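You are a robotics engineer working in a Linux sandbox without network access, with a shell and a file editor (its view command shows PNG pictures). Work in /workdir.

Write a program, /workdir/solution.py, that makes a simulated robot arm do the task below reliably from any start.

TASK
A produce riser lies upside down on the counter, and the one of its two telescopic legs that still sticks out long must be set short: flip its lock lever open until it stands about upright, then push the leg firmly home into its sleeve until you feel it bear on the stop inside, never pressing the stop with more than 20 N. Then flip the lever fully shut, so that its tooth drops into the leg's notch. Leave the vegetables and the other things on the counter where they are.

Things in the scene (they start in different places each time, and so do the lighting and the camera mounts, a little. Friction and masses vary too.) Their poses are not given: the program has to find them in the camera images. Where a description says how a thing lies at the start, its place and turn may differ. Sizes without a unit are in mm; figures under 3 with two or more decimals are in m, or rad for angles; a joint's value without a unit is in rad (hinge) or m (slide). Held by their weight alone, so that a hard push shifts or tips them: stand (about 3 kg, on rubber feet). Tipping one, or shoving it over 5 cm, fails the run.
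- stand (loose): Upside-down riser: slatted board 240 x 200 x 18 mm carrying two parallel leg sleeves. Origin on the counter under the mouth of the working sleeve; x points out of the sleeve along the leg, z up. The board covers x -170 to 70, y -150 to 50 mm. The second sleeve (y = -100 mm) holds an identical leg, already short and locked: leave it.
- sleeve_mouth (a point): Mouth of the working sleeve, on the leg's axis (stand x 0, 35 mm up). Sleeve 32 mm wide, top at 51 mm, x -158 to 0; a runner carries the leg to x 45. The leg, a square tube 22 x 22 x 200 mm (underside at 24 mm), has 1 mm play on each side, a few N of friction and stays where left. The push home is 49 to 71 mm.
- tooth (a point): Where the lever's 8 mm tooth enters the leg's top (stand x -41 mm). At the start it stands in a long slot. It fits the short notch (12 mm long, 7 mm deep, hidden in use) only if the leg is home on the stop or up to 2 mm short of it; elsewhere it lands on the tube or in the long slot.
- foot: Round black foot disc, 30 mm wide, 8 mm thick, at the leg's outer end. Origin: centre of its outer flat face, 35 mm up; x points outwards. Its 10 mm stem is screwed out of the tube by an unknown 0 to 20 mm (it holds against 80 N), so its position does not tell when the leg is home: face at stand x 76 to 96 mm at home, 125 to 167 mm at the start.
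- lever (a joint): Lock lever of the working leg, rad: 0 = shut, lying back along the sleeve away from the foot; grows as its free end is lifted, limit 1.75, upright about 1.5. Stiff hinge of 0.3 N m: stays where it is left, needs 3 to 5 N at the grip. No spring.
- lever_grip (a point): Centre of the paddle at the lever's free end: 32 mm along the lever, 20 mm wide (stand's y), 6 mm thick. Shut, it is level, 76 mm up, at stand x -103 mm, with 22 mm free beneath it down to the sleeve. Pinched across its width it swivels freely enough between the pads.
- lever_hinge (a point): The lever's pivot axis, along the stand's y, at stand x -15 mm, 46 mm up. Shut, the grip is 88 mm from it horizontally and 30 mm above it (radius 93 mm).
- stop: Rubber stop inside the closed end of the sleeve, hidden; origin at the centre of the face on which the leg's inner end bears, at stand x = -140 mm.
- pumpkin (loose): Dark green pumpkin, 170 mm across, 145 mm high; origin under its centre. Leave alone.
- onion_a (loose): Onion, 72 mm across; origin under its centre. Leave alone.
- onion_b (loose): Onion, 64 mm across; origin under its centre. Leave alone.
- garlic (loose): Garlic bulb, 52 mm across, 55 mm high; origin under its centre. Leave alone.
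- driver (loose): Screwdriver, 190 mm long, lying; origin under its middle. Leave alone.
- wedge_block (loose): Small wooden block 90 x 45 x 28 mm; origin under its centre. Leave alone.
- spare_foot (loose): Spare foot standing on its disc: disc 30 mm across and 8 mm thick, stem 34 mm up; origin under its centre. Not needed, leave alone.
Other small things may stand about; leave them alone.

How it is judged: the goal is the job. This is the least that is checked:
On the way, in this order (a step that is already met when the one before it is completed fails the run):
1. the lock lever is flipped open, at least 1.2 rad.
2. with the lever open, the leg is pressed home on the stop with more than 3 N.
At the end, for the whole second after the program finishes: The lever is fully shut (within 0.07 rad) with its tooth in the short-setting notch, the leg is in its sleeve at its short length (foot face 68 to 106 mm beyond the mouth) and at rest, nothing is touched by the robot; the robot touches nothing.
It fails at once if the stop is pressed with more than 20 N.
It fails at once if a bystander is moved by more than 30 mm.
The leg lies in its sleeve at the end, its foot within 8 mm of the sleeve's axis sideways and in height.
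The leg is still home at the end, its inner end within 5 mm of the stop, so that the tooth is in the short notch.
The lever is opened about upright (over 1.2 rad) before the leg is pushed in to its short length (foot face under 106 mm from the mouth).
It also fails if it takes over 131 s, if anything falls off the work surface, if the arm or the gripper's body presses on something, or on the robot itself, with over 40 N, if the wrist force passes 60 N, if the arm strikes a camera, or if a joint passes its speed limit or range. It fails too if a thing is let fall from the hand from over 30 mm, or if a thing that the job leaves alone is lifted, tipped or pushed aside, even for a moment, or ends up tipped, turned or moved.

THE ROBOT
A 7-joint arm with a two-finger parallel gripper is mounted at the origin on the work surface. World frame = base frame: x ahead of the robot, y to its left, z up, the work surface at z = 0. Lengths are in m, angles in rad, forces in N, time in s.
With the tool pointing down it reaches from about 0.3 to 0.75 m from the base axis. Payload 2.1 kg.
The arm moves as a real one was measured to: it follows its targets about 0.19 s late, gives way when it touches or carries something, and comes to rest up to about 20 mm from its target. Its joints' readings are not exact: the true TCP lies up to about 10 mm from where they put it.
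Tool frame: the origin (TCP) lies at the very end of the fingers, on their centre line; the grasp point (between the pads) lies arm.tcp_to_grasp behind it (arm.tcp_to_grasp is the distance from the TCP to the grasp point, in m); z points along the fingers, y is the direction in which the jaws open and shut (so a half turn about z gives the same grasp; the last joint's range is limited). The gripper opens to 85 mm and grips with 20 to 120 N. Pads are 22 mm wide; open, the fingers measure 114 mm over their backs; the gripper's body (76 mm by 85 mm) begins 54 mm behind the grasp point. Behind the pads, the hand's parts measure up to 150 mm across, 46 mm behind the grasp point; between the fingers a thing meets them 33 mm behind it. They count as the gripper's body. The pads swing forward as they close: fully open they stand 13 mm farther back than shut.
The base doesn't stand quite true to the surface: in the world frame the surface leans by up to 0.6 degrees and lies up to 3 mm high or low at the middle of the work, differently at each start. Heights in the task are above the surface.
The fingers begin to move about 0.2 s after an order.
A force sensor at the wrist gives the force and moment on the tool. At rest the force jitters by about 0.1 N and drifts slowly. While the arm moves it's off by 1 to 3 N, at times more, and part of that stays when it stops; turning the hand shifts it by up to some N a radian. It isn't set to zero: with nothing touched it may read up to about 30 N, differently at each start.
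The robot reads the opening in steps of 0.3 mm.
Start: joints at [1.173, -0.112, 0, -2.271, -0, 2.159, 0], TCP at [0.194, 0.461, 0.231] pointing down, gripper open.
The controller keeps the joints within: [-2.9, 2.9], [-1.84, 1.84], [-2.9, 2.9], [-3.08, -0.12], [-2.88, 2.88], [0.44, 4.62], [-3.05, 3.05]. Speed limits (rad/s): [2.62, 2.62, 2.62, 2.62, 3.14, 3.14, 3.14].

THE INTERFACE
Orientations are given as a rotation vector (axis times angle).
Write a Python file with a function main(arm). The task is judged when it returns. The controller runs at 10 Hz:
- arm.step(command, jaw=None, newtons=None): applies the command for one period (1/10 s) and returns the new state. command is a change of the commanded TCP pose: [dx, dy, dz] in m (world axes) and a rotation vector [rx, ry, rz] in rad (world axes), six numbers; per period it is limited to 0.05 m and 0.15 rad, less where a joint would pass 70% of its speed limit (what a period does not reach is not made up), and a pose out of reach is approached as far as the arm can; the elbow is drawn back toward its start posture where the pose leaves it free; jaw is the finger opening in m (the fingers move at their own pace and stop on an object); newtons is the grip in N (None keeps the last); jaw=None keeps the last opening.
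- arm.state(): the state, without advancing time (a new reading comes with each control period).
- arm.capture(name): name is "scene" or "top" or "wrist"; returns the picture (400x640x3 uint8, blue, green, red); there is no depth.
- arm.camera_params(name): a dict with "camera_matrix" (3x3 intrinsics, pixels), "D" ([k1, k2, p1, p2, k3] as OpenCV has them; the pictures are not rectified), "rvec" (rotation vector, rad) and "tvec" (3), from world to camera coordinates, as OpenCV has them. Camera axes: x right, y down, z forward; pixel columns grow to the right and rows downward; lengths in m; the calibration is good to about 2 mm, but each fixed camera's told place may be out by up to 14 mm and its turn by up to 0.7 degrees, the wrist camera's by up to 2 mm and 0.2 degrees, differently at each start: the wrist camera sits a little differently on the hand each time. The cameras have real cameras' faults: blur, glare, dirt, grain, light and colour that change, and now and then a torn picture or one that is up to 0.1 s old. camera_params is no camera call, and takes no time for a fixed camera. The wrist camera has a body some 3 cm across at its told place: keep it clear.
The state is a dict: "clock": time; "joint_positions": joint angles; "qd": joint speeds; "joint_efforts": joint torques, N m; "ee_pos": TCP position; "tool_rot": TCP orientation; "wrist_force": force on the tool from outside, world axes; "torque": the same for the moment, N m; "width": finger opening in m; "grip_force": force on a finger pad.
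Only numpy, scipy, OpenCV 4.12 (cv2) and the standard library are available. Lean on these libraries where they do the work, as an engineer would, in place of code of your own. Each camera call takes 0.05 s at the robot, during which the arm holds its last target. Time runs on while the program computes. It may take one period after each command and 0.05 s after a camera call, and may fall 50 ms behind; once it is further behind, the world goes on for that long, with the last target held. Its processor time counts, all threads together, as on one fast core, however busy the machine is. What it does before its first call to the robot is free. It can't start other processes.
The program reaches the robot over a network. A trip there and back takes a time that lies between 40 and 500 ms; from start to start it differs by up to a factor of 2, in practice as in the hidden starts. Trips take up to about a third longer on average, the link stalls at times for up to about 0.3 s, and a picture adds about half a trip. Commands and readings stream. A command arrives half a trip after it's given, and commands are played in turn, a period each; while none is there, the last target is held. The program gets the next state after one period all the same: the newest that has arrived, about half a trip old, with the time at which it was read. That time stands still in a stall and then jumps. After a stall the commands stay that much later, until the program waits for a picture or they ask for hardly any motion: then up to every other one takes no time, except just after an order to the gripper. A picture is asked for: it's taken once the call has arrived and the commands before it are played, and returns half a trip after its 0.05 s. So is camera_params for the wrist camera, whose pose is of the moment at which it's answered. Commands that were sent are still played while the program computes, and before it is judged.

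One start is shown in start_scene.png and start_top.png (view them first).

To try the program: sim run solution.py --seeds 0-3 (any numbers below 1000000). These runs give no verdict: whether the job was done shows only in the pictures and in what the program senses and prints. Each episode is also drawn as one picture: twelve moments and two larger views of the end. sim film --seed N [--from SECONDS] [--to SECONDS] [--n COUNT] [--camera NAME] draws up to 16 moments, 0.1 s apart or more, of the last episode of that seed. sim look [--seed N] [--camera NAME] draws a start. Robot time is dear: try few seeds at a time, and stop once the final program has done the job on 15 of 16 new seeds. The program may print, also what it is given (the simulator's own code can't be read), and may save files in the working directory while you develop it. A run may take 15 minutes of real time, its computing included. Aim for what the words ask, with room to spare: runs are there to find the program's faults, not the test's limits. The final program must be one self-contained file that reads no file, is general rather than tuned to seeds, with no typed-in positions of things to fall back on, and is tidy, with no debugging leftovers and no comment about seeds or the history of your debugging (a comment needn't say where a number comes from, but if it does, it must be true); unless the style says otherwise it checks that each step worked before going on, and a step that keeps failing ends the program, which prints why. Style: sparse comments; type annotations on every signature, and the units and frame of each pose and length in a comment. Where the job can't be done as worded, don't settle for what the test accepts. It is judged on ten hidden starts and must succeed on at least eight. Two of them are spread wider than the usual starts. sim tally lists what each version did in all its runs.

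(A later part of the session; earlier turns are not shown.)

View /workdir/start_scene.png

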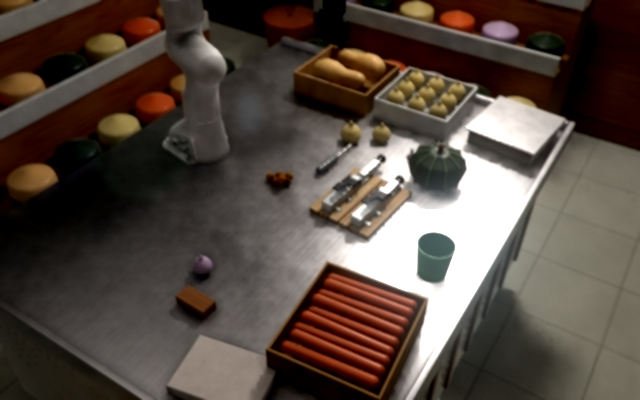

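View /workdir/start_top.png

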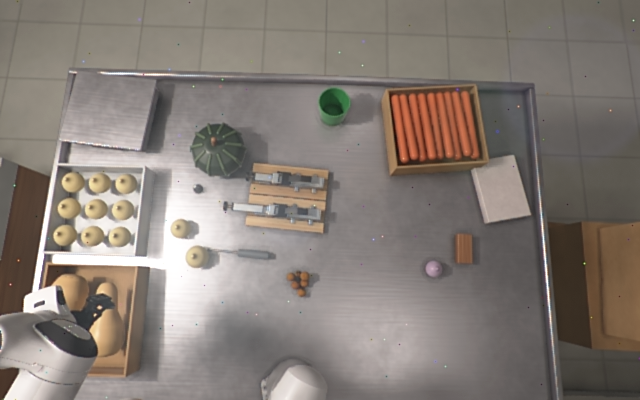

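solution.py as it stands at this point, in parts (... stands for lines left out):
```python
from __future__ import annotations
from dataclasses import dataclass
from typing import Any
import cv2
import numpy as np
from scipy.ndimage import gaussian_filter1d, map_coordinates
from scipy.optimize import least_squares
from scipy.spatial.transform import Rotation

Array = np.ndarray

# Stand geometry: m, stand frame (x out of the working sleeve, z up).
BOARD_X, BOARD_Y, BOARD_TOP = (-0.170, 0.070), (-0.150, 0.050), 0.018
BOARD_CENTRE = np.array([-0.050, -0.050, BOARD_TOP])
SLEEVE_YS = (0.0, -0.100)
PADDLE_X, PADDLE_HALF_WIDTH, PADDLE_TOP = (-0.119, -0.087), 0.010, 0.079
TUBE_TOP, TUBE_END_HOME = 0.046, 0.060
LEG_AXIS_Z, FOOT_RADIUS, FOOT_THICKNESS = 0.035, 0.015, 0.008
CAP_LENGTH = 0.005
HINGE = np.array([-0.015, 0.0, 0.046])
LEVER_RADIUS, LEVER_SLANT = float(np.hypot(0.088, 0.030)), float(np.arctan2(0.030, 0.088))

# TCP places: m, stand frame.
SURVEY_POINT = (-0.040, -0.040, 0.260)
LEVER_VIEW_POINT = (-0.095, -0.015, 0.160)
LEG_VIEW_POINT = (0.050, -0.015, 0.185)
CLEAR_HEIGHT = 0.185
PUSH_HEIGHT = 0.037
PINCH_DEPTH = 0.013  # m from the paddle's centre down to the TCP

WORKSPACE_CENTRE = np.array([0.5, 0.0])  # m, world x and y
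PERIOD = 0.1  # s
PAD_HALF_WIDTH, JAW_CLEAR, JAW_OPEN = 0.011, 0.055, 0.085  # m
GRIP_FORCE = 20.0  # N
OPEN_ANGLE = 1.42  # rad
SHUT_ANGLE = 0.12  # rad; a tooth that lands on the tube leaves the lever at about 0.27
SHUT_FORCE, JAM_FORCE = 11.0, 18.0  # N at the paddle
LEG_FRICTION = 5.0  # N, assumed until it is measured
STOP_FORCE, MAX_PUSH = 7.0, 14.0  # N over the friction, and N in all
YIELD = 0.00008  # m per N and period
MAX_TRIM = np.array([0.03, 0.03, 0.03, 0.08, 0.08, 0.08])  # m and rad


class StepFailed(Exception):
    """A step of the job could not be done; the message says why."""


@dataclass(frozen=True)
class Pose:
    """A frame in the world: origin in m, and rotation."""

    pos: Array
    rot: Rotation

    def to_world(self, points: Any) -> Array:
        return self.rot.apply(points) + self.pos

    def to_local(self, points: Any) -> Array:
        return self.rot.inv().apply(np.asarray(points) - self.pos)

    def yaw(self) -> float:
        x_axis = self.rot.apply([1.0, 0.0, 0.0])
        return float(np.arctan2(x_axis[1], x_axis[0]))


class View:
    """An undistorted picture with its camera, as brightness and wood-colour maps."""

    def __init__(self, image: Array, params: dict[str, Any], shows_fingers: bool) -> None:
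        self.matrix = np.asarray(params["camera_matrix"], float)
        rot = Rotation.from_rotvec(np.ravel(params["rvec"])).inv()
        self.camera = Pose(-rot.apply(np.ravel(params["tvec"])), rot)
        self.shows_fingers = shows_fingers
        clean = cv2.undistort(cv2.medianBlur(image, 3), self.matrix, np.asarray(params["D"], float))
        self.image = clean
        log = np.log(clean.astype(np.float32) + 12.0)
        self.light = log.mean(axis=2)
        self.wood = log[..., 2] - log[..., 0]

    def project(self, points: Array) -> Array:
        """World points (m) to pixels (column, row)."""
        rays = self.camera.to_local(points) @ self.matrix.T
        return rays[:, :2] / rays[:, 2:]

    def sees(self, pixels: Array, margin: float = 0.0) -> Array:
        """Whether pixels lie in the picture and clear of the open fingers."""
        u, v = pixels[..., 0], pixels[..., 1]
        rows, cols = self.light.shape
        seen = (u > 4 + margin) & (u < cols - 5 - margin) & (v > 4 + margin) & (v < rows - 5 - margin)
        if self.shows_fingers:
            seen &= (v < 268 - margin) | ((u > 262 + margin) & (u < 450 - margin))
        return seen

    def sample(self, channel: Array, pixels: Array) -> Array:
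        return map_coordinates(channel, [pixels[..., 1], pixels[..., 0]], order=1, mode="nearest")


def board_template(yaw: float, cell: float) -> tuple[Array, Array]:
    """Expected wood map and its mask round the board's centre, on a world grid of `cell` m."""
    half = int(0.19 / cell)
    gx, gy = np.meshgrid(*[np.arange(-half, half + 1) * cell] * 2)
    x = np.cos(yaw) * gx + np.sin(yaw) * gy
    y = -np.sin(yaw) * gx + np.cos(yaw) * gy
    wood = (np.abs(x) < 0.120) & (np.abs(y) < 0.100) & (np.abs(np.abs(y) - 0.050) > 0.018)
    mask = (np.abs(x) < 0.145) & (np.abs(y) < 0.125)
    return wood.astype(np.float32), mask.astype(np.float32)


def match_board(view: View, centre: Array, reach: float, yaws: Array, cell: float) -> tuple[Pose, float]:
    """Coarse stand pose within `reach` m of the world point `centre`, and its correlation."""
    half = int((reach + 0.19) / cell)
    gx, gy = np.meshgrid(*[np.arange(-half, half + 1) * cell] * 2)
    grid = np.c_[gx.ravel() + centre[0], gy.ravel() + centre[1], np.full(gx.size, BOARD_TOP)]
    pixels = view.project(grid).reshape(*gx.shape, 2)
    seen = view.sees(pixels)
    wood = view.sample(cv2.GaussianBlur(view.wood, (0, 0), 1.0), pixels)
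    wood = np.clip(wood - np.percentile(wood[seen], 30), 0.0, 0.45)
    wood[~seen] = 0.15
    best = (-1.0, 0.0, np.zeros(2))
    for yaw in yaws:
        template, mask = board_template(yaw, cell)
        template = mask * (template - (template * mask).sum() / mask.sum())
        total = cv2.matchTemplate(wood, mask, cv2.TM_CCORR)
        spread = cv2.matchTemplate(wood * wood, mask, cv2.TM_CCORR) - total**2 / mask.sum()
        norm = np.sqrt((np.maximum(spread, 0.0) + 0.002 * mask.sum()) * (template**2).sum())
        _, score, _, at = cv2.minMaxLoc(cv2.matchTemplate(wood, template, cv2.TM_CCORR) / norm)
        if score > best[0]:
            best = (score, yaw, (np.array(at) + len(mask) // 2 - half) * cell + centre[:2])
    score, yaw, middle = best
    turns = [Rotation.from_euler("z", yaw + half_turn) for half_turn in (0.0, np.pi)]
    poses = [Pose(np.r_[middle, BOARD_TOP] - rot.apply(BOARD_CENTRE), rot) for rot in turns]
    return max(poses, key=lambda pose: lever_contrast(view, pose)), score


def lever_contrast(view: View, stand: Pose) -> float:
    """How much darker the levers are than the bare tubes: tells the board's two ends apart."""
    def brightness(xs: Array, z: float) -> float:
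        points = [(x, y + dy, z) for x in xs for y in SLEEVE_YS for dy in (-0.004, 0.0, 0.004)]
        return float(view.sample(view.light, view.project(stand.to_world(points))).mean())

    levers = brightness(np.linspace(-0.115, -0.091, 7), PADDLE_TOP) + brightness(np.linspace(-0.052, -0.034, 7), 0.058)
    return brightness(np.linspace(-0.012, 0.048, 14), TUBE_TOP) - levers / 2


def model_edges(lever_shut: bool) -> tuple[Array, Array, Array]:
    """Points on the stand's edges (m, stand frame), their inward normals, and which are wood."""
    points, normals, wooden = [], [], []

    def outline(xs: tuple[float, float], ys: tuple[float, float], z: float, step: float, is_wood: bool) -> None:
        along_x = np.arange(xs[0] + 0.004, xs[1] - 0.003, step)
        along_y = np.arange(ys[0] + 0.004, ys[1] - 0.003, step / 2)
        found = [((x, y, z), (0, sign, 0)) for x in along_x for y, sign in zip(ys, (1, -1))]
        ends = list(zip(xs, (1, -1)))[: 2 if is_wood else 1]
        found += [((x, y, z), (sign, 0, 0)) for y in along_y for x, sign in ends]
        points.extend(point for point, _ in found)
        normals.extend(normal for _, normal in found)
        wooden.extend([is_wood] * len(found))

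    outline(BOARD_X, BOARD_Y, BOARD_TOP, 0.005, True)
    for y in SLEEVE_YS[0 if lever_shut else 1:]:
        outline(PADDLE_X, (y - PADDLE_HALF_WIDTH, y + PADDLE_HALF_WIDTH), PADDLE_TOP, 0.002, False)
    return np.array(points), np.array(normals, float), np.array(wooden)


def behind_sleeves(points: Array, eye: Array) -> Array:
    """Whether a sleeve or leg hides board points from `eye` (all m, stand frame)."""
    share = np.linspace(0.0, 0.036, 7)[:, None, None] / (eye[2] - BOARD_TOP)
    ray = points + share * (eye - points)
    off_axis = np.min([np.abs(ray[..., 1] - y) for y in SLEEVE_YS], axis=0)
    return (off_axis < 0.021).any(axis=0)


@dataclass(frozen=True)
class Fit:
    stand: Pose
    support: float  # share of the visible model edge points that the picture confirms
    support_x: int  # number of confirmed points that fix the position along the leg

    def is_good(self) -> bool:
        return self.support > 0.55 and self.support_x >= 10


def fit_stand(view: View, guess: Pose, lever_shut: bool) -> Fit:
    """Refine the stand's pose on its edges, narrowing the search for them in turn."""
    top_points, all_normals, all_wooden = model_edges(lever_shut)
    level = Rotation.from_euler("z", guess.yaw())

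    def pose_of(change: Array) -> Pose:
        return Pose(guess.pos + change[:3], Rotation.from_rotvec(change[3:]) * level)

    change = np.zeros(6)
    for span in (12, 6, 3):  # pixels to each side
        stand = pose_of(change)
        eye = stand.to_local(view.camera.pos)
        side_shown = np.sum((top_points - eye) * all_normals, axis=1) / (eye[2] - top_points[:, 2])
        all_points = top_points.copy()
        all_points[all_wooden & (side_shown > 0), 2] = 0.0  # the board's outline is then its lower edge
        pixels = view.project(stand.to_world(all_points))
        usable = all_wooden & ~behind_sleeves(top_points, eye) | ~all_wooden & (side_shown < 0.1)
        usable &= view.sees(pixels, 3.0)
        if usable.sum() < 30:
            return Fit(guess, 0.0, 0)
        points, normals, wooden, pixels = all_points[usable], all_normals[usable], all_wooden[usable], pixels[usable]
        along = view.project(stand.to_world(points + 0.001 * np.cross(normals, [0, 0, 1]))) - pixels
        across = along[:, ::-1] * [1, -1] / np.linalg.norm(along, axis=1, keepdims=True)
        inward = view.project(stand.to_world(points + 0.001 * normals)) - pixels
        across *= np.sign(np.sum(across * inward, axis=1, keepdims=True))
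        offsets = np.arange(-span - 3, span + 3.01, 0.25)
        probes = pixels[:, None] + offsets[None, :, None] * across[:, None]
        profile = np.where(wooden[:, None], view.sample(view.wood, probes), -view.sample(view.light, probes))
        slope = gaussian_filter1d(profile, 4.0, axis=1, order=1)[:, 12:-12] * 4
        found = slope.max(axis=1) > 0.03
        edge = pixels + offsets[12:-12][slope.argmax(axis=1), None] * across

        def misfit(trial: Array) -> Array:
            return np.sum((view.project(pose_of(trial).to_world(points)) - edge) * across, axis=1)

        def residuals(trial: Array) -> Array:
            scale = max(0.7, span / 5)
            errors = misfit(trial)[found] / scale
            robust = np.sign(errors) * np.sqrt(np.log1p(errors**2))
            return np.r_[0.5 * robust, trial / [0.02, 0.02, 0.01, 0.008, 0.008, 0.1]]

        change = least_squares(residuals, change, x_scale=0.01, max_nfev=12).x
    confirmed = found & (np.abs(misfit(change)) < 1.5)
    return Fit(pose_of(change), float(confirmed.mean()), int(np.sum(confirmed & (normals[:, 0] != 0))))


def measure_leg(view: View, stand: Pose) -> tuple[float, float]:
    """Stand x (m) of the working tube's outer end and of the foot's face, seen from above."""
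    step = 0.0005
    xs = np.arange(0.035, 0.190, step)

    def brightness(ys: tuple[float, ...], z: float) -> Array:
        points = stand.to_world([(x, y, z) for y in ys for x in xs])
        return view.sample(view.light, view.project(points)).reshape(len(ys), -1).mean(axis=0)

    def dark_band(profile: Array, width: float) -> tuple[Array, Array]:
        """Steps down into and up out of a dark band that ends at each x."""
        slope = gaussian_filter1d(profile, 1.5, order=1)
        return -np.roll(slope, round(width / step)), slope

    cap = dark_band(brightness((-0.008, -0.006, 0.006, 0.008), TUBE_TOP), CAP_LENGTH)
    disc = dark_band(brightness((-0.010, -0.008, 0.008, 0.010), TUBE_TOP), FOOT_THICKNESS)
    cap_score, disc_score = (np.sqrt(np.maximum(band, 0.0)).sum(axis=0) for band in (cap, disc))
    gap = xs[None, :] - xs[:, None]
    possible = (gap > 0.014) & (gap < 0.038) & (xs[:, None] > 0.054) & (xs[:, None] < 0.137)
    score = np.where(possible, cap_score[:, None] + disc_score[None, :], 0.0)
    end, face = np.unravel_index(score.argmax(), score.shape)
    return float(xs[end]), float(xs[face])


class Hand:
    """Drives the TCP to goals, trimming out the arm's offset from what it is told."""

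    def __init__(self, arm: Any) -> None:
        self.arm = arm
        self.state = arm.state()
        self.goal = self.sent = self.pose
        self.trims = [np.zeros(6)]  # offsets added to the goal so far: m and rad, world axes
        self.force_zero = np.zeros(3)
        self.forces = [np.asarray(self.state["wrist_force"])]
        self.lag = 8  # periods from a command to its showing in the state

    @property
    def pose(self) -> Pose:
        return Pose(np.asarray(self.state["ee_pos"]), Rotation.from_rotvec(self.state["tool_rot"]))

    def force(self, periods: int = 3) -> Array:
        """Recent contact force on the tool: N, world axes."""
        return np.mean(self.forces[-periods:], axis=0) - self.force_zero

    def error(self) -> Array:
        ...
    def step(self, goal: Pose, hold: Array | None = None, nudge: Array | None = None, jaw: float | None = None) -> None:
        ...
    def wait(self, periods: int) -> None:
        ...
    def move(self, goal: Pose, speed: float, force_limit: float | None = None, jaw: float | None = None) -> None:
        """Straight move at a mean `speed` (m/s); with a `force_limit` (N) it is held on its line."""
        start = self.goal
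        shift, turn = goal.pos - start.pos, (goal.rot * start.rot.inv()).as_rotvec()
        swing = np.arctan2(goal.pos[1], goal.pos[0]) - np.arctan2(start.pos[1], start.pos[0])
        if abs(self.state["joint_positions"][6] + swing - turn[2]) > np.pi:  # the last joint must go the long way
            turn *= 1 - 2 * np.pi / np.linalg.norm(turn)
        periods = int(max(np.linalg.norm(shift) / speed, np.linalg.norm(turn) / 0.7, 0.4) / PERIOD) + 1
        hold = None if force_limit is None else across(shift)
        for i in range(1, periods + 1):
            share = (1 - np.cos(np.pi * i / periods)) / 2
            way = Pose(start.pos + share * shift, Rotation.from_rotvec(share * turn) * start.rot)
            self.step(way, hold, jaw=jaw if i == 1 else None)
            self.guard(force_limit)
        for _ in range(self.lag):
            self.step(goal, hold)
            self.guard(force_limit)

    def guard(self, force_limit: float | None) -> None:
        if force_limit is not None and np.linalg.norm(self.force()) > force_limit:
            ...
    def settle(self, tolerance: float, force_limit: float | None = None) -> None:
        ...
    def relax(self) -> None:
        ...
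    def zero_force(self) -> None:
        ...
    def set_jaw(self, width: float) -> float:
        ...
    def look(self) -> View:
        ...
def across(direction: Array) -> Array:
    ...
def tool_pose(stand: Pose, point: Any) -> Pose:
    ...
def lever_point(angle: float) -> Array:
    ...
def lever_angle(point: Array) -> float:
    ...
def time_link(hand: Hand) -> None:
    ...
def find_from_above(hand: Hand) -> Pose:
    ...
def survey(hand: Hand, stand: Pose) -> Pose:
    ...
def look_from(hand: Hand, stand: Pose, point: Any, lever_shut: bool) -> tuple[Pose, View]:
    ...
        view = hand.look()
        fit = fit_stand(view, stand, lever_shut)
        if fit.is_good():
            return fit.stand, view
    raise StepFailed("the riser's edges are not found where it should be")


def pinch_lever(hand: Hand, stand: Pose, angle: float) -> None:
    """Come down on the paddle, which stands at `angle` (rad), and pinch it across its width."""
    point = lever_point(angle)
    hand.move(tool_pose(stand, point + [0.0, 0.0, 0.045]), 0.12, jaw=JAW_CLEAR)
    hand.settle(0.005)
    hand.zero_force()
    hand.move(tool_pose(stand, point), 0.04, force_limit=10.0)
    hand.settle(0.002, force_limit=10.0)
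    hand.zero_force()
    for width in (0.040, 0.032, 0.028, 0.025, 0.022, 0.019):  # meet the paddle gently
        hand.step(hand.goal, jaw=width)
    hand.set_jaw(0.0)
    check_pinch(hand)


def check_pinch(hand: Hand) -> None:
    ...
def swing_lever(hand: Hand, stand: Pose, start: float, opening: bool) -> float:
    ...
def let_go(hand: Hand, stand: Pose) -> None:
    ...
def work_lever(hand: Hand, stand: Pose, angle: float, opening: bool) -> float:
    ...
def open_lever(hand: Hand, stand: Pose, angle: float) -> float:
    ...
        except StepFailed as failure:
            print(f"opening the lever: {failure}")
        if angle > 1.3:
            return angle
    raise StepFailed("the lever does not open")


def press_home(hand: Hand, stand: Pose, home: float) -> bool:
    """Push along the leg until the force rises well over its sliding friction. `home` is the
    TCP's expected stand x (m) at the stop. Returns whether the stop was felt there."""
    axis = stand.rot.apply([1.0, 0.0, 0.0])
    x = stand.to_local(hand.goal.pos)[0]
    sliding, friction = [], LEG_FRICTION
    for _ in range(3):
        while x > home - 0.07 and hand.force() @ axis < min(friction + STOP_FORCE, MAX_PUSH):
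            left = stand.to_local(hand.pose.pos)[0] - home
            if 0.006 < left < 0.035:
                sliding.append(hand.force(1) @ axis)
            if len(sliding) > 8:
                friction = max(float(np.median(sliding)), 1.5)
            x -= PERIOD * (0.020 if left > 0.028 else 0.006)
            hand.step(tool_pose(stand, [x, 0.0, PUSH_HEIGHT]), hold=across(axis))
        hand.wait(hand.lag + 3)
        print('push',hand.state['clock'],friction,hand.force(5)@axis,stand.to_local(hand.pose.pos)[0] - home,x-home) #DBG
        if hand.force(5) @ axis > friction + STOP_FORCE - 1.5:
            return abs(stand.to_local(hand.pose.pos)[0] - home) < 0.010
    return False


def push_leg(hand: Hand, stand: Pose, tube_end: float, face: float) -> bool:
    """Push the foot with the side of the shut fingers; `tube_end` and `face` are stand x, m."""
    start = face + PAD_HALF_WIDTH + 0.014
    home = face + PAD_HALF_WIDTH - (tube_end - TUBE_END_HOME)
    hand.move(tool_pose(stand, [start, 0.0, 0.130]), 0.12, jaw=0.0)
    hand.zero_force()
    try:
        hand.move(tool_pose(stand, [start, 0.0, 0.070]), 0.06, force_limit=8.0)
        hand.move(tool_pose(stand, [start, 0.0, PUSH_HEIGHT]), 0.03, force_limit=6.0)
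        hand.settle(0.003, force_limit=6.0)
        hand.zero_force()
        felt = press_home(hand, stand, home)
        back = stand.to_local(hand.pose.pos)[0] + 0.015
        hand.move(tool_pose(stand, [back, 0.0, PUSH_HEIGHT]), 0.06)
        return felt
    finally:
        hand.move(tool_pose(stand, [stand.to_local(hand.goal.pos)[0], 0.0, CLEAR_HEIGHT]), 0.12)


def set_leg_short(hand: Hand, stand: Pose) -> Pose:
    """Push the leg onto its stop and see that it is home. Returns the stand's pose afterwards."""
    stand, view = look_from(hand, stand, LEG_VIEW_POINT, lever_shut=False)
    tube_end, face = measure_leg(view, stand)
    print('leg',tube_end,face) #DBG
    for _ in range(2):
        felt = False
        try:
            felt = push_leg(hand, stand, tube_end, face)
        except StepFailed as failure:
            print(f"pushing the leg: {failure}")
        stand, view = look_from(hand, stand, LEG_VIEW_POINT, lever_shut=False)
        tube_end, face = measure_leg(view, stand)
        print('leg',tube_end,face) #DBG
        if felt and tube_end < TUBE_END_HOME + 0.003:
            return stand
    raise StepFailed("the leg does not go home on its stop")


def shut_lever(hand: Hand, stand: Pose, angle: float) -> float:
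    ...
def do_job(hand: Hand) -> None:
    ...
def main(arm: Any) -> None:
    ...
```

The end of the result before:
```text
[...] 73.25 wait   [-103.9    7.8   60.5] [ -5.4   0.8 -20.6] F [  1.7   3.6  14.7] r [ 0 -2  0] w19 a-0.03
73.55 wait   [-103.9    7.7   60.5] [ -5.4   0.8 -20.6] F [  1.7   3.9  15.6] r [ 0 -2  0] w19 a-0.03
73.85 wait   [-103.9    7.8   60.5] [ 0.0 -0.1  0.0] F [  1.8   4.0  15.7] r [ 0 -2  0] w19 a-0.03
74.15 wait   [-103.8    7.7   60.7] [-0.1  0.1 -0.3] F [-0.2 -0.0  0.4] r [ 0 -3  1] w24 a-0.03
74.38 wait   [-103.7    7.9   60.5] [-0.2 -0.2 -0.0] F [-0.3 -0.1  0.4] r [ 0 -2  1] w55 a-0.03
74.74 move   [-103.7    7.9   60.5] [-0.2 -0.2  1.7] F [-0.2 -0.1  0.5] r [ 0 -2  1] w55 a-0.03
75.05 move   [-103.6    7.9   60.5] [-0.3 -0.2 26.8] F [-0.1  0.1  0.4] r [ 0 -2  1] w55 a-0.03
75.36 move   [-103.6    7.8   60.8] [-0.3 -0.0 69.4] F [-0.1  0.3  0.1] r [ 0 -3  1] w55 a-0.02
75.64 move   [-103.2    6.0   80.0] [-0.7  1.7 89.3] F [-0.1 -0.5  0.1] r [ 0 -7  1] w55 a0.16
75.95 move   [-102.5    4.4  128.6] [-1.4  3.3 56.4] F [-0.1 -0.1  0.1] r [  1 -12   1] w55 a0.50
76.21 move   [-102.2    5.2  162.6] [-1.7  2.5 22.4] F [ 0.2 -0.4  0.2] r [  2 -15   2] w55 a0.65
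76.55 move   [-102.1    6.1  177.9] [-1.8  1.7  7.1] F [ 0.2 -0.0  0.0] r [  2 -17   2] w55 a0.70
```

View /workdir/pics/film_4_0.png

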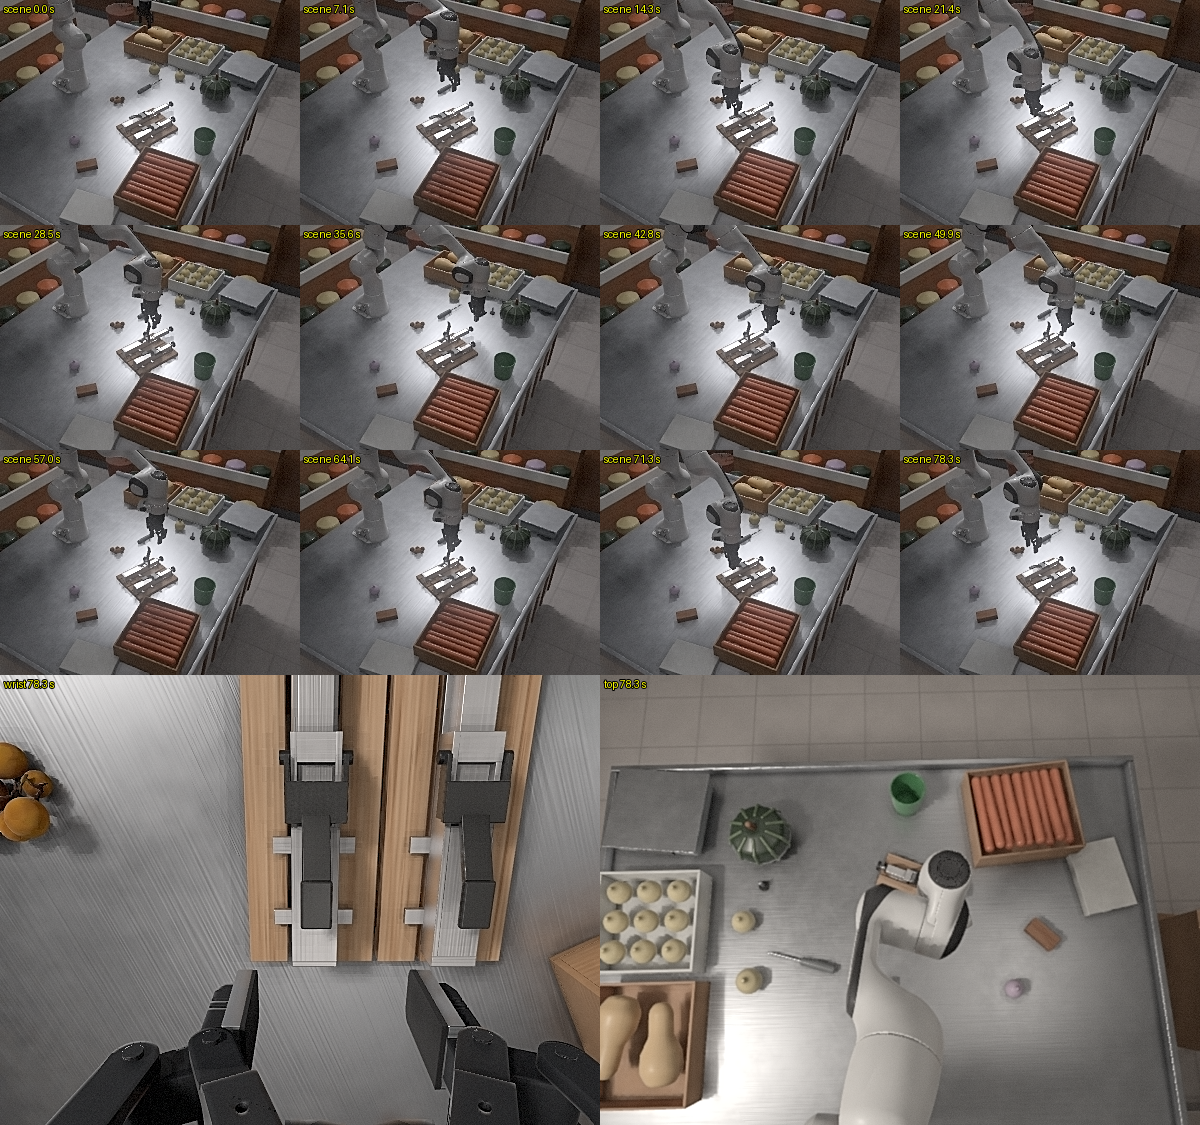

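```bash
cd /workdir; python3 - <<'E'
s=open('solution.py').read()
a=s.index('def pinch_lever'); b=s.index('def press_home')
s=s[:a]+'''@dataclass
class Lever:
    """What is known of the lever: the stand pose that puts its paddle where it was last
    seen or felt, and its angle in rad."""

    stand: Pose
    angle: float


def pinch_lever(hand: Hand, lever: Lever) -> None:
    """Come down on the paddle and pinch it across its width."""
    point = lever_point(lever.angle)
    hand.move(tool_pose(lever.stand, point + [0.0, 0.0, 0.045]), 0.12, jaw=JAW_CLEAR)
    hand.settle(0.005)
    hand.zero_force()
    hand.move(tool_pose(lever.stand, point), 0.04, force_limit=10.0)
    hand.settle(0.002, force_limit=10.0)
    hand.zero_force()
    side = lever.stand.rot.apply([0.0, 1.0, 0.0])
    for width in np.linspace(0.036, 0.016, 14):  # slowly, giving way to the pad that touches first
        hand.step(hand.goal, nudge=give_way(side * (side @ hand.force())), jaw=float(width))
    hand.set_jaw(0.0)
    check_pinch(hand)


def give_way(force: Array) -> Array:
    """One period's shift (m) along a contact force (N)."""
    return np.clip(YIELD * force, -0.001, 0.001)


def check_pinch(hand: Hand) -> None:
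    width = hand.state["width"]
    if abs(width - 2 * PADDLE_HALF_WIDTH) > 0.004:
        raise StepFailed(f"the fingers are {width * 1000:.0f} mm apart, so not on the lever's paddle")


def swing_lever(hand: Hand, lever: Lever, opening: bool) -> None:
    """Carry the pinched paddle round its hinge, to upright or down until the lever bears on something."""
    stand, ordered = lever.stand, lever.angle
    sense, end = (1.0, OPEN_ANGLE) if opening else (-1.0, 0.0)
    while sense * (ordered - end) < 0.5:
        check_pinch(hand)
        lever.angle = lever_angle(stand.to_local(hand.pose.pos))
        slant = lever.angle + LEVER_SLANT
        tangent = sense * stand.rot.apply([np.sin(slant), 0.0, np.cos(slant)])
        resistance = -hand.force() @ tangent
        arrived = lever.angle > end if opening else lever.angle < 0.4 and resistance > SHUT_FORCE
        if arrived or resistance > JAM_FORCE:
            break
        rate = 0.35 if sense * (end - ordered) > 0.05 else 0.15 if opening else 0.08  # rad/s
        ordered += sense * rate * PERIOD
        nudge = give_way(across(tangent) @ hand.force())
        hand.step(tool_pose(stand, lever_point(ordered)), hold=np.zeros((3, 3)), nudge=nudge)
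    hand.wait(hand.lag)
    check_pinch(hand)
    point = stand.to_local(hand.pose.pos)
    lever.angle = lever_angle(point)
    lever.stand = Pose(stand.to_world([0.0, point[1], 0.0]), stand.rot)
    print('swing',hand.state['clock'],lever.angle,point,stand.rot.inv().apply(hand.force())) #DBG


def work_lever(hand: Hand, lever: Lever, opening: bool) -> bool:
    """Pinch the lever, swing it, let go and rise clear. Returns whether it was held throughout."""
    held = True
    try:
        pinch_lever(hand, lever)
        swing_lever(hand, lever, opening)
    except StepFailed as failure:
        print(f"working the lever: {failure}")
        held = False
    hand.relax()
    hand.set_jaw(JAW_CLEAR)
    x, y, _ = lever.stand.to_local(hand.goal.pos)
    hand.move(tool_pose(lever.stand, [x, y, CLEAR_HEIGHT]), 0.1)
    return held


def open_lever(hand: Hand, lever: Lever) -> None:
    for _ in range(3):
        if lever.angle < 0.4:
            lever.stand, _ = look_from(hand, lever.stand, LEVER_VIEW_POINT, lever_shut=lever.angle < SHUT_ANGLE)
        if work_lever(hand, lever, opening=True) and lever.angle > 1.3:
            return
    raise StepFailed("the lever does not open")


def shut_lever(hand: Hand, lever: Lever) -> None:
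    """Lay the lever down as far as its tooth lets it."""
    for _ in range(3):
        if work_lever(hand, lever, opening=False) and lever.angle < 0.4:
            return
        lever.stand, _ = look_from(hand, lever.stand, LEG_VIEW_POINT, lever_shut=False)
    raise StepFailed("the lever cannot be brought down")


'''+s[b:]
a=s.index('def set_leg_short'); b=s.index('def main')
s=s[:a]+'''def set_leg_short(hand: Hand, lever: Lever) -> None:
    """Push the leg onto its stop and see that it is home; follows the stand if it slides."""
    stand, view = look_from(hand, lever.stand, LEG_VIEW_POINT, lever_shut=False)
    before = stand.pos
    tube_end, face = measure_leg(view, stand)
    print('leg',tube_end,face) #DBG
    for _ in range(3):
        felt = push_leg(hand, stand, tube_end, face)
        stand, view = look_from(hand, stand, LEG_VIEW_POINT, lever_shut=False)
        tube_end, face = measure_leg(view, stand)
        print('leg',tube_end,face) #DBG
        if felt and tube_end < TUBE_END_HOME + 0.003:
            slide = (stand.pos - before) * [1.0, 1.0, 0.0]
            if np.linalg.norm(slide) > 0.004:
                lever.stand = stand
            return
    raise StepFailed("the leg does not go home on its stop")


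def do_job(hand: Hand) -> None:
    stand = find_from_above(hand)
    time_link(hand)
    lever = Lever(survey(hand, stand), 0.0)
    for _ in range(2):
        open_lever(hand, lever)
        set_leg_short(hand, lever)
        shut_lever(hand, lever)
        if lever.angle < SHUT_ANGLE:
            return
    raise StepFailed("the lever's tooth does not drop into the notch")


'''+s[b:]
s=s.replace('''        felt = press_home(hand, stand, home)
        back = stand.to_local(hand.pose.pos)[0] + 0.015
        hand.move(tool_pose(stand, [back, 0.0, PUSH_HEIGHT]), 0.06)
        return felt
    finally:
        hand.move(tool_pose(stand, [stand.to_local(hand.goal.pos)[0], 0.0, CLEAR_HEIGHT]), 0.12)
''','''        felt = press_home(hand, stand, home)
        hand.move(tool_pose(stand, [stand.to_local(hand.pose.pos)[0] + 0.015, 0.0, PUSH_HEIGHT]), 0.06)
    except StepFailed as failure:
        print(f"pushing the leg: {failure}")
        hand.relax()
        felt = False
    hand.move(tool_pose(stand, [stand.to_local(hand.goal.pos)[0], 0.0, CLEAR_HEIGHT]), 0.12)
    return felt
''').replace('''are stand x, m."""''','''are stand x, m.
    Returns whether the stop was felt."""''').replace("(0.020 if left","(0.016 if left").replace("left > 0.028","left > 0.022")
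s=s.replace('''            self.step(goal, hold)
            self.guard(force_limit)
''','''            self.step(goal, hold)
            self.guard(force_limit)
        if np.linalg.norm(self.error()[:3]) > 0.06:
            raise StepFailed("the arm cannot reach its goal")
''')
s=s.replace("LEG_AXIS_Z, FOOT_RADIUS, FOOT_THICKNESS = 0.035, 0.015, 0.008\nCAP_LENGTH = 0.005","CAP_LENGTH, FOOT_THICKNESS = 0.005, 0.008")
open('solution.py','w').write(s)
E
mkdir -p looks; for s in $(seq 100 135); do f=$(sim look --seed $s --camera top | awk '{print $2}'); mv $f looks/t$s.png; done
cat > a3.py <<'E'
import pickle,glob
from solution import *
D=pickle.load(open('d/p0.pkl','rb')); out=[]
for f in sorted(glob.glob('looks/t*')):
    im=cv2.imread(f); v=View(im,D['top'][1],False)
    p,s=match_board(v,WORKSPACE_CENTRE,.33,np.radians(np.arange(0,180,5)),.006)
    print(f,np.round(p.pos,2),round(np.degrees(p.yaw())),round(s,2),round(lever_contrast(v,p),2),round(lever_contrast(v,Pose(p.to_world([-.1,-.1,0]),p.rot*Rotation.from_euler('z',np.pi))),2))
    o=v.image.copy(); q=v.project(p.to_world([[0,0,.035],[.19,0,.035]])).astype(int); cv2.circle(o,tuple(q[1].tolist()),3,(0,0,255),-1)
    out.append(o[70:300,130:400])
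cv2.imwrite('m.png',np.vstack([np.hstack(out[i:i+6]) for i in range(0,36,6)]))
E
python3 a3.py
```

View /workdir/m.png

```text
looks/t100.png [0.48 0.11 0.  ] 70 0.83 1.02 0.25
looks/t101.png [ 0.56 -0.07  0.  ] 95 0.8 1.06 0.28
looks/t102.png [0.51 0.04 0.  ] 85 0.83 1.04 0.32
looks/t103.png [0.54 0.07 0.  ] 110 0.74 0.88 0.06
looks/t104.png [ 0.45 -0.05  0.  ] 75 0.81 1.21 0.08
looks/t105.png [ 0.56 -0.06  0.  ] 90 0.79 0.89 -0.11
looks/t106.png [ 0.57 -0.05  0.  ] 85 0.78 0.99 0.1
looks/t107.png [ 0.54 -0.03  0.  ] 105 0.83 0.84 0.25
looks/t108.png [ 0.44 -0.08  0.  ] 80 0.79 1.05 -0.06
looks/t109.png [0.46 0.04 0.  ] 90 0.82 0.9 0.29
looks/t110.png [0.5  0.01 0.  ] 90 0.8 0.9 0.29
looks/t111.png [0.45 0.02 0.  ] 100 0.82 0.96 0.18
looks/t112.png [ 0.6  -0.02  0.  ] 65 0.79 0.97 -0.07
looks/t113.png [ 0.49 -0.07  0.  ] 95 0.81 0.93 0.23
looks/t114.png [ 0.45 -0.04  0.  ] 100 0.81 0.94 -0.23
looks/t115.png [ 0.47 -0.07  0.  ] 105 0.7 0.75 0.02
looks/t116.png [0.65 0.12 0.  ] 80 0.72 0.66 0.25
looks/t117.png [0.56 0.08 0.  ] 85 0.82 0.82 0.31
looks/t118.png [ 0.6 -0.   0. ] 80 0.81 0.71 0.22
looks/t119.png [0.54 0.01 0.  ] 75 0.8 0.87 0.25
looks/t120.png [0.56 0.01 0.  ] 105 0.82 0.96 0.22
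looks/t121.png [0.52 0.03 0.  ] 95 0.77 1.11 0.21
looks/t122.png [0.63 0.04 0.  ] 80 0.75 1.01 -0.01
looks/t123.png [ 0.47 -0.02  0.  ] 85 0.7 0.76 -0.02
looks/t124.png [ 0.48 -0.09  0.  ] 105 0.83 1.04 0.11
looks/t125.png [0.52 0.06 0.  ] 80 0.72 0.47 -0.06
looks/t126.png [0.43 0.09 0.  ] 115 0.82 0.81 0.26
looks/t127.png [ 0.49 -0.02  0.  ] 115 0.77 0.56 0.09
looks/t128.png [0.47 0.   0.  ] 90 0.81 1.03 0.25
looks/t129.png [ 0.56 -0.05  0.  ] 110 0.81 0.87 0.26
looks/t130.png [0.42 0.04 0.  ] 85 0.82 0.93 -0.2
looks/t131.png [0.5  0.02 0.  ] 70 0.81 0.83 0.3
looks/t132.png [ 0.48 -0.    0.  ] 110 0.82 1.17 -0.29
looks/t133.png [ 0.47 -0.09  0.  ] 90 0.84 0.8 -0.28
looks/t134.png [0.46 0.01 0.  ] 110 0.82 0.89 0.13
looks/t135.png [ 0.54 -0.01  0.  ] 115 0.82 0.97 -0.14
```

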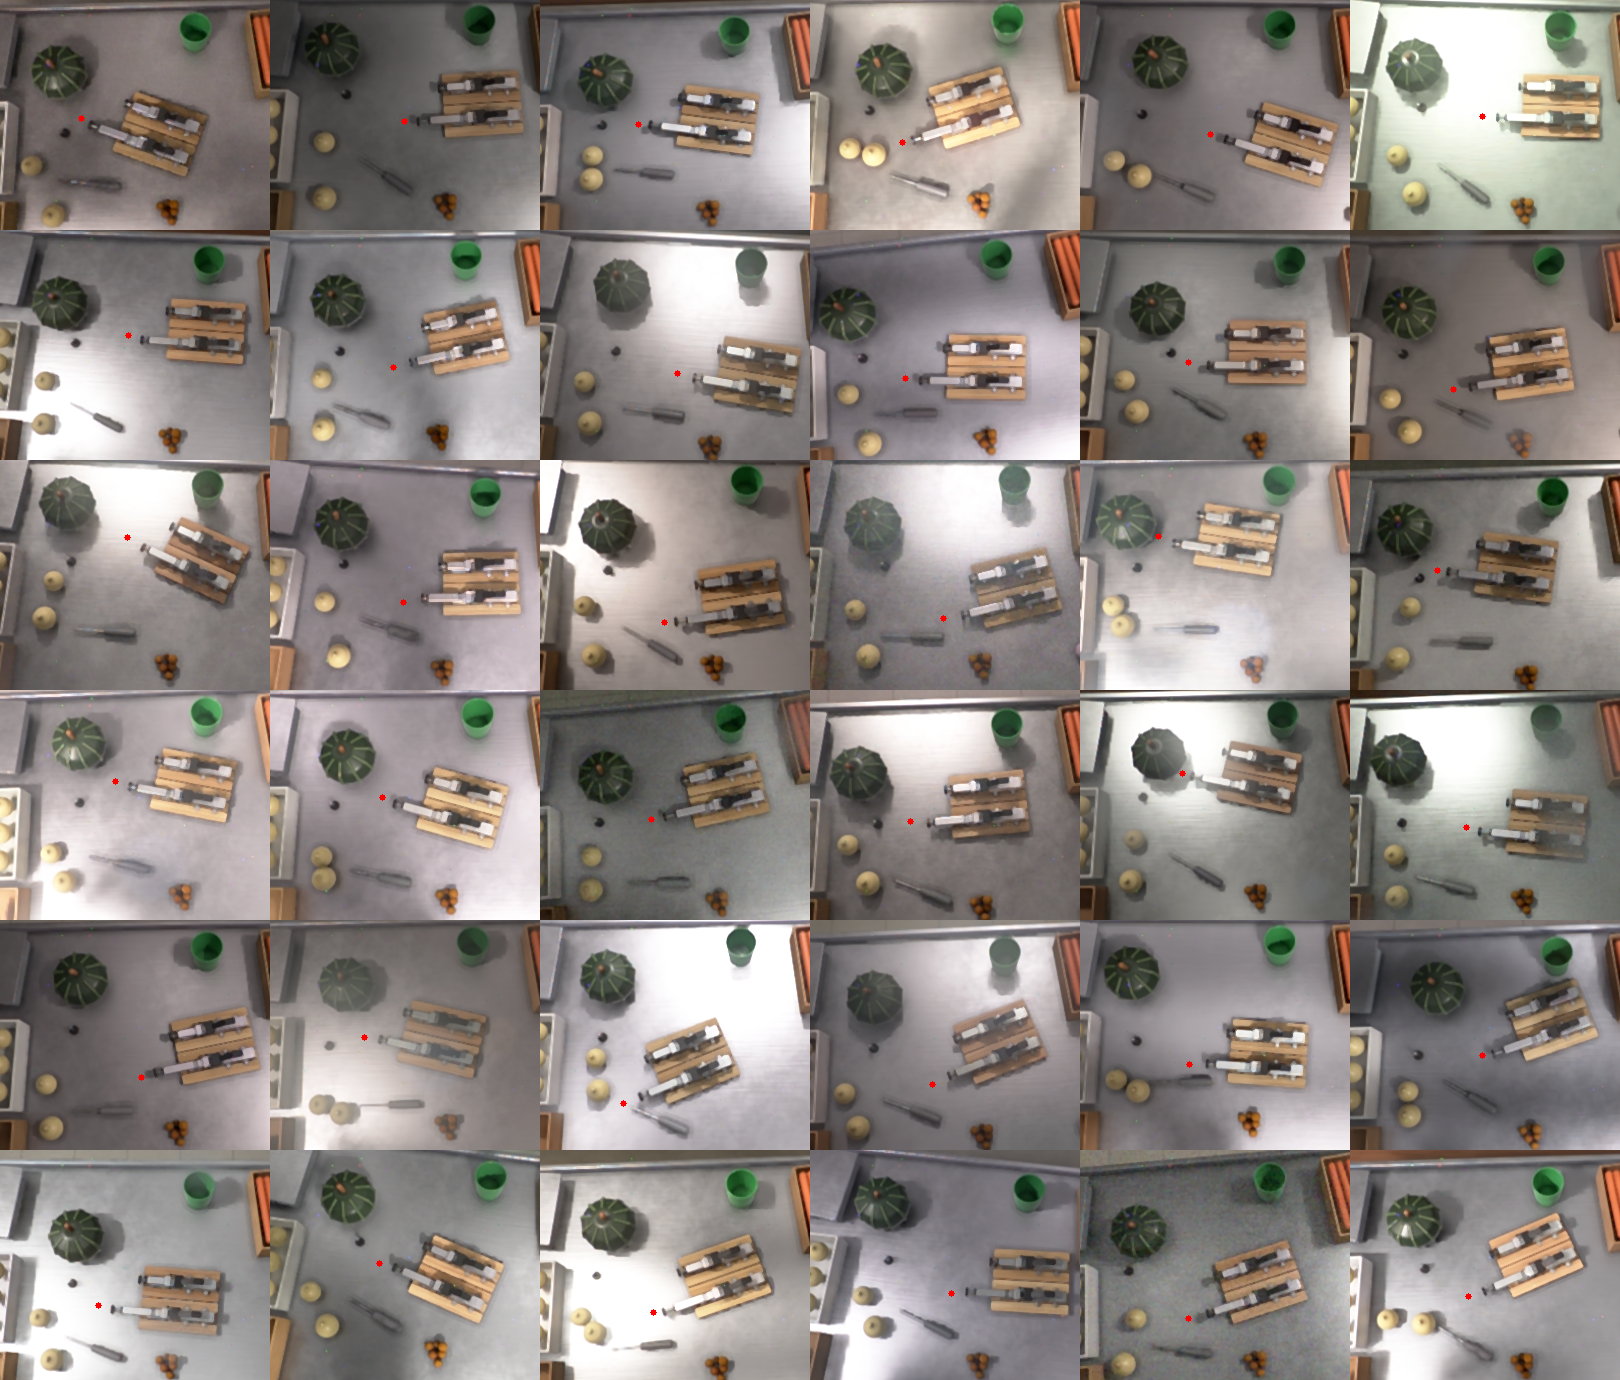

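```bash
cd /workdir; python3 - <<'E'
s=open('solution.py').read()
a=s.index('def pinch_lever'); b=s.index('def swing_lever')
s=s[:a]+'''def give_way(force: Array) -> Array:
    """One period's shift (m) along a contact force (N)."""
    return np.clip(YIELD * force, -0.001, 0.001)


def check_pinch(hand: Hand, width: float) -> None:
    """Fail unless the fingers stand on a thing `width` m wide."""
    opening = hand.state["width"]
    if abs(opening - width) > 0.004:
        raise StepFailed(f"the fingers are {opening * 1000:.0f} mm apart instead of {width * 1000:.0f} mm")


def pinch(hand: Hand, stand: Pose, point: Array, width: float) -> None:
    """Come down to `point` (TCP, m, stand frame) and pinch a thing `width` m wide across the leg."""
    hand.move(tool_pose(stand, point + [0.0, 0.0, 0.045]), 0.12, jaw=JAW_CLEAR)
    hand.settle(0.005)
    hand.zero_force()
    hand.move(tool_pose(stand, point), 0.04, force_limit=10.0)
    hand.settle(0.0025, force_limit=10.0)
    hand.zero_force()
    side = stand.rot.apply([0.0, 1.0, 0.0])
    for opening in width + np.linspace(0.014, -0.004, 12):  # slowly, giving way to the pad that touches first
        hand.step(hand.goal, nudge=give_way(side * (side @ hand.force())), jaw=float(opening))
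    hand.set_jaw(0.0)
    print('pinch',hand.state['clock'],stand.to_local(hand.pose.pos)-point,stand.rot.inv().apply(hand.force())) #DBG
    check_pinch(hand, width)


def let_go(hand: Hand, stand: Pose, height: float) -> None:
    """Take the strain off, open the fingers and rise to `height` (TCP, m, stand frame)."""
    hand.relax()
    hand.set_jaw(JAW_CLEAR)
    x, y, _ = stand.to_local(hand.goal.pos)
    hand.move(tool_pose(stand, [x, y, height]), 0.1)


'''+s[b:]
s=s.replace("check_pinch(hand)","check_pinch(hand, PADDLE_WIDTH)").replace("pinch_lever(hand, lever)","pinch(hand, lever.stand, lever_point(lever.angle), PADDLE_WIDTH)")
s=s.replace('''    hand.relax()
    hand.set_jaw(JAW_CLEAR)
    x, y, _ = lever.stand.to_local(hand.goal.pos)
    hand.move(tool_pose(lever.stand, [x, y, CLEAR_HEIGHT]), 0.1)
''','''    let_go(hand, lever.stand, CLEAR_HEIGHT)
''')
s=s.replace("PADDLE_X, PADDLE_HALF_WIDTH, PADDLE_TOP = (-0.119, -0.087), 0.010","PADDLE_X, PADDLE_WIDTH, PADDLE_TOP = (-0.119, -0.087), 0.020").replace("(y - PADDLE_HALF_WIDTH, y + PADDLE_HALF_WIDTH)","(y - PADDLE_WIDTH / 2, y + PADDLE_WIDTH / 2)")
s=s.replace("TUBE_TOP, TUBE_END_HOME = 0.046,","TUBE_WIDTH, TUBE_TOP, TUBE_END_HOME = 0.022, 0.046,").replace("0.011, 0.055, 0.085","0.011, 0.048, 0.085").replace("OPEN_ANGLE = 1.42","OPEN_ANGLE = 1.37")
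s=s.replace("PUSH_HEIGHT = 0.037","""PUSH_HEIGHT, TUBE_PINCH_HEIGHT, OVER_FOOT_HEIGHT = 0.037, 0.034, 0.078
SLIDE_END = 0.066  # x at which the hand's body still clears the upright lever""")
a=s.index('def push_leg'); b=s.index('def set_leg_short')
s=s[:a]+'''def slide_leg(hand: Hand, stand: Pose, tube_end: float) -> float:
    """Pinch the tube, whose end is at stand x `tube_end` (m), and draw it most of the way in, so
    that the fingers can then get behind the foot in space that the foot has left. Returns the travel (m)."""
    start = tube_end - 0.014
    if start < SLIDE_END + 0.010:
        return 0.0
    axis = stand.rot.apply([1.0, 0.0, 0.0])
    pinch(hand, stand, np.array([start, 0.0, TUBE_PINCH_HEIGHT]), TUBE_WIDTH)
    pinched_at = hand.pose.pos
    for x in np.r_[np.arange(start, SLIDE_END, -0.025 * PERIOD), np.full(hand.lag + 2, SLIDE_END)]:
        hand.step(tool_pose(stand, [x, 0.0, TUBE_PINCH_HEIGHT]), nudge=give_way(across(axis) @ hand.force()))
        if hand.force() @ axis > MAX_PUSH:
            raise StepFailed("the leg sticks")
    check_pinch(hand, TUBE_WIDTH)
    travel = float((pinched_at - hand.pose.pos) @ axis)
    print('slid',hand.state['clock'],travel,stand.to_local(hand.pose.pos),stand.rot.inv().apply(hand.force())) #DBG
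    let_go(hand, stand, OVER_FOOT_HEIGHT)
    return travel


def push_foot(hand: Hand, stand: Pose, face: float, stroke: float) -> bool:
    """Push the foot, whose face is at stand x `face` (m), home by about `stroke` (m) with the
    side of the shut fingers, and back off. Returns whether the stop was felt."""
    touch = face + PAD_HALF_WIDTH
    hand.move(tool_pose(stand, [touch + 0.013, 0.0, OVER_FOOT_HEIGHT]), 0.08, jaw=0.0)
    hand.settle(0.005)
    hand.zero_force()
    hand.move(tool_pose(stand, [touch + 0.013, 0.0, PUSH_HEIGHT]), 0.03, force_limit=6.0)
    hand.settle(0.004, force_limit=6.0)
    hand.zero_force()
    felt = press_home(hand, stand, touch, touch - stroke)
    hand.move(tool_pose(stand, [stand.to_local(hand.pose.pos)[0] + 0.015, 0.0, PUSH_HEIGHT]), 0.06)
    return felt


def push_leg(hand: Hand, stand: Pose, tube_end: float, face: float) -> bool:
    """One try at taking the leg home; `tube_end` and `face` are stand x, m. Returns whether the stop was felt."""
    try:
        travel = slide_leg(hand, stand, tube_end)
        felt = push_foot(hand, stand, face - travel, tube_end - travel - TUBE_END_HOME)
    except StepFailed as failure:
        print(f"pushing the leg: {failure}")
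        let_go(hand, stand, CLEAR_HEIGHT)
        return False
    hand.move(tool_pose(stand, [stand.to_local(hand.goal.pos)[0], 0.0, CLEAR_HEIGHT]), 0.12)
    return felt


'''+s[b:]
a=s.index('def press_home'); b=s.index('def slide_leg')
s=s[:a]+'''def press_home(hand: Hand, stand: Pose, touch: float, home: float) -> bool:
    """Push along the leg until the force rises well over its sliding friction. The TCP should meet
    the foot at stand x `touch` and the stop at `home` (m). Returns whether the stop was felt there."""
    axis = stand.rot.apply([1.0, 0.0, 0.0])
    x = stand.to_local(hand.goal.pos)[0]
    sliding, friction = [], LEG_FRICTION
    for _ in range(3):
        while x > home - 0.07 and hand.force() @ axis < min(friction + STOP_FORCE, MAX_PUSH):
            at = stand.to_local(hand.pose.pos)[0]
            if home + 0.005 < at < touch - 0.005:
                sliding.append(hand.force(1) @ axis)
            if len(sliding) > 5:
                friction = float(np.clip(np.median(sliding), 2.0, MAX_PUSH - 5.0))
            x -= PERIOD * (0.012 if at > home + 0.015 else 0.006)
            hand.step(tool_pose(stand, [x, 0.0, PUSH_HEIGHT]), hold=across(axis))
        hand.wait(hand.lag + 3)
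        print('push',hand.state['clock'],len(sliding),np.median(sliding),hand.force(5)@axis,stand.to_local(hand.pose.pos) - [home,0,0],x-home) #DBG
        if hand.force(5) @ axis > min(friction + STOP_FORCE, MAX_PUSH) - 1.0:
            return bool(abs(stand.to_local(hand.pose.pos)[0] - home) < 0.010)
    return False


'''+s[b:]
open('solution.py','w').write(s)
E
cat solution.py tail.py > dev.py; sim run dev.py --seeds 122; sim run dev.py --seeds 116
```

```text
seed 122: ran (82.87 s, 0.19 s of it while the program computed)
  peaks (forces smoothed over 0.04 s; joint_speed as a share of its limit): {'wrist_N': 14.47, 'joint_speed': 0.19}
  printed:
    fit 0.86 93 [0.6393 0.031  0.0049] [ 1.3535 -0.0059 -0.0139]
    fit 0.88 57 [0.6373 0.0326 0.006 ] [ 1.3607 -0.0073 -0.0167]
    pinch 17.75 [-0.0001  0.0014 -0.    ] [-0.5665  6.7034  6.1613]
    swing 24.85 1.460005235533581 [ 0.0051 -0.0011  0.1238] [-5.4607  0.2909  3.6607]
    fit 0.93 31 [0.6419 0.0315 0.0097] [ 1.3584 -0.0018 -0.0008]
    leg 0.12700000000000009 0.16100000000000012
    pinch 36.6333 [ 0.0008 -0.0009  0.0012] [-0.2462  1.2409  2.8679]
    slid 39.35 0.03128468478623419 [ 0.0826 -0.0007  0.0356] [3.6945 1.4819 1.7397]
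    push 56.45 24 0.6559375582767949 10.099935209460648 [0.002  0.     0.0375] -0.02688468478623446
    fit 0.90 32 [0.6419 0.0316 0.0107] [ 1.3552 -0.0005 -0.0019]
    leg 0.060500000000000026 0.09500000000000006
    pinch 69.8833 [ 0.0002 -0.0004  0.0001] [-1.2173  4.0916  3.8465]
    swing 78.575 0.05591576334962439 [-0.0963  0.0027  0.0659] [ 3.1095  3.207  13.6388]
    done: the leg is short and locked
    d/run_220316499.pkl
seed 122 drawn, picture: /workdir/pics/film_5_122.png
1 run
seed 116: ran (84.45 s, 0.05 s of it while the program computed)
  peaks (forces smoothed over 0.04 s; joint_speed as a share of its limit): {'wrist_N': 16.2, 'joint_speed': 0.2}
  printed:
    fit 0.96 98 [0.6579 0.0875 0.0098] [ 1.402  -0.0211 -0.0081]
    fit 0.90 57 [0.6547 0.0891 0.009 ] [ 1.406  -0.0174 -0.01  ]
    pinch 18.3083 [-0.      0.0005 -0.0004] [-1.2068  6.4973  6.138 ]
    swing 25.4083 1.4527057193252855 [ 0.004  -0.0024  0.1221] [-6.1083  0.6892  3.7993]
    fit 0.95 32 [0.6594 0.0883 0.0121] [ 1.4021 -0.0022  0.0002]
    leg 0.11450000000000007 0.1395000000000001
    pinch 38.125 [0.0001 0.0004 0.0002] [-0.1008  0.7672  1.3263]
    slid 40.3167 0.020356782764249667 [ 0.0803 -0.0007  0.0342] [3.82   0.7101 1.8127]
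    push 57.825 24 1.4403822691855468 10.133761439309689 [-0.0009  0.0002  0.037 ] -0.03025678276424998
    fit 0.95 34 [0.6596 0.088  0.0132] [ 1.3986 -0.0005  0.0002]
    leg 0.060500000000000026 0.08600000000000005
    pinch 71.4917 [ 0.0003 -0.0006 -0.0001] [-1.8777  6.2181  5.4866]
    swing 80.0333 0.06910106610802125 [-0.0963  0.0029  0.0672] [ 2.7749  4.5149 15.0399]
    done: the leg is short and locked
    d/run_220443748.pkl
seed 116 drawn, picture: /workdir/pics/film_6_116.png
1 run
```

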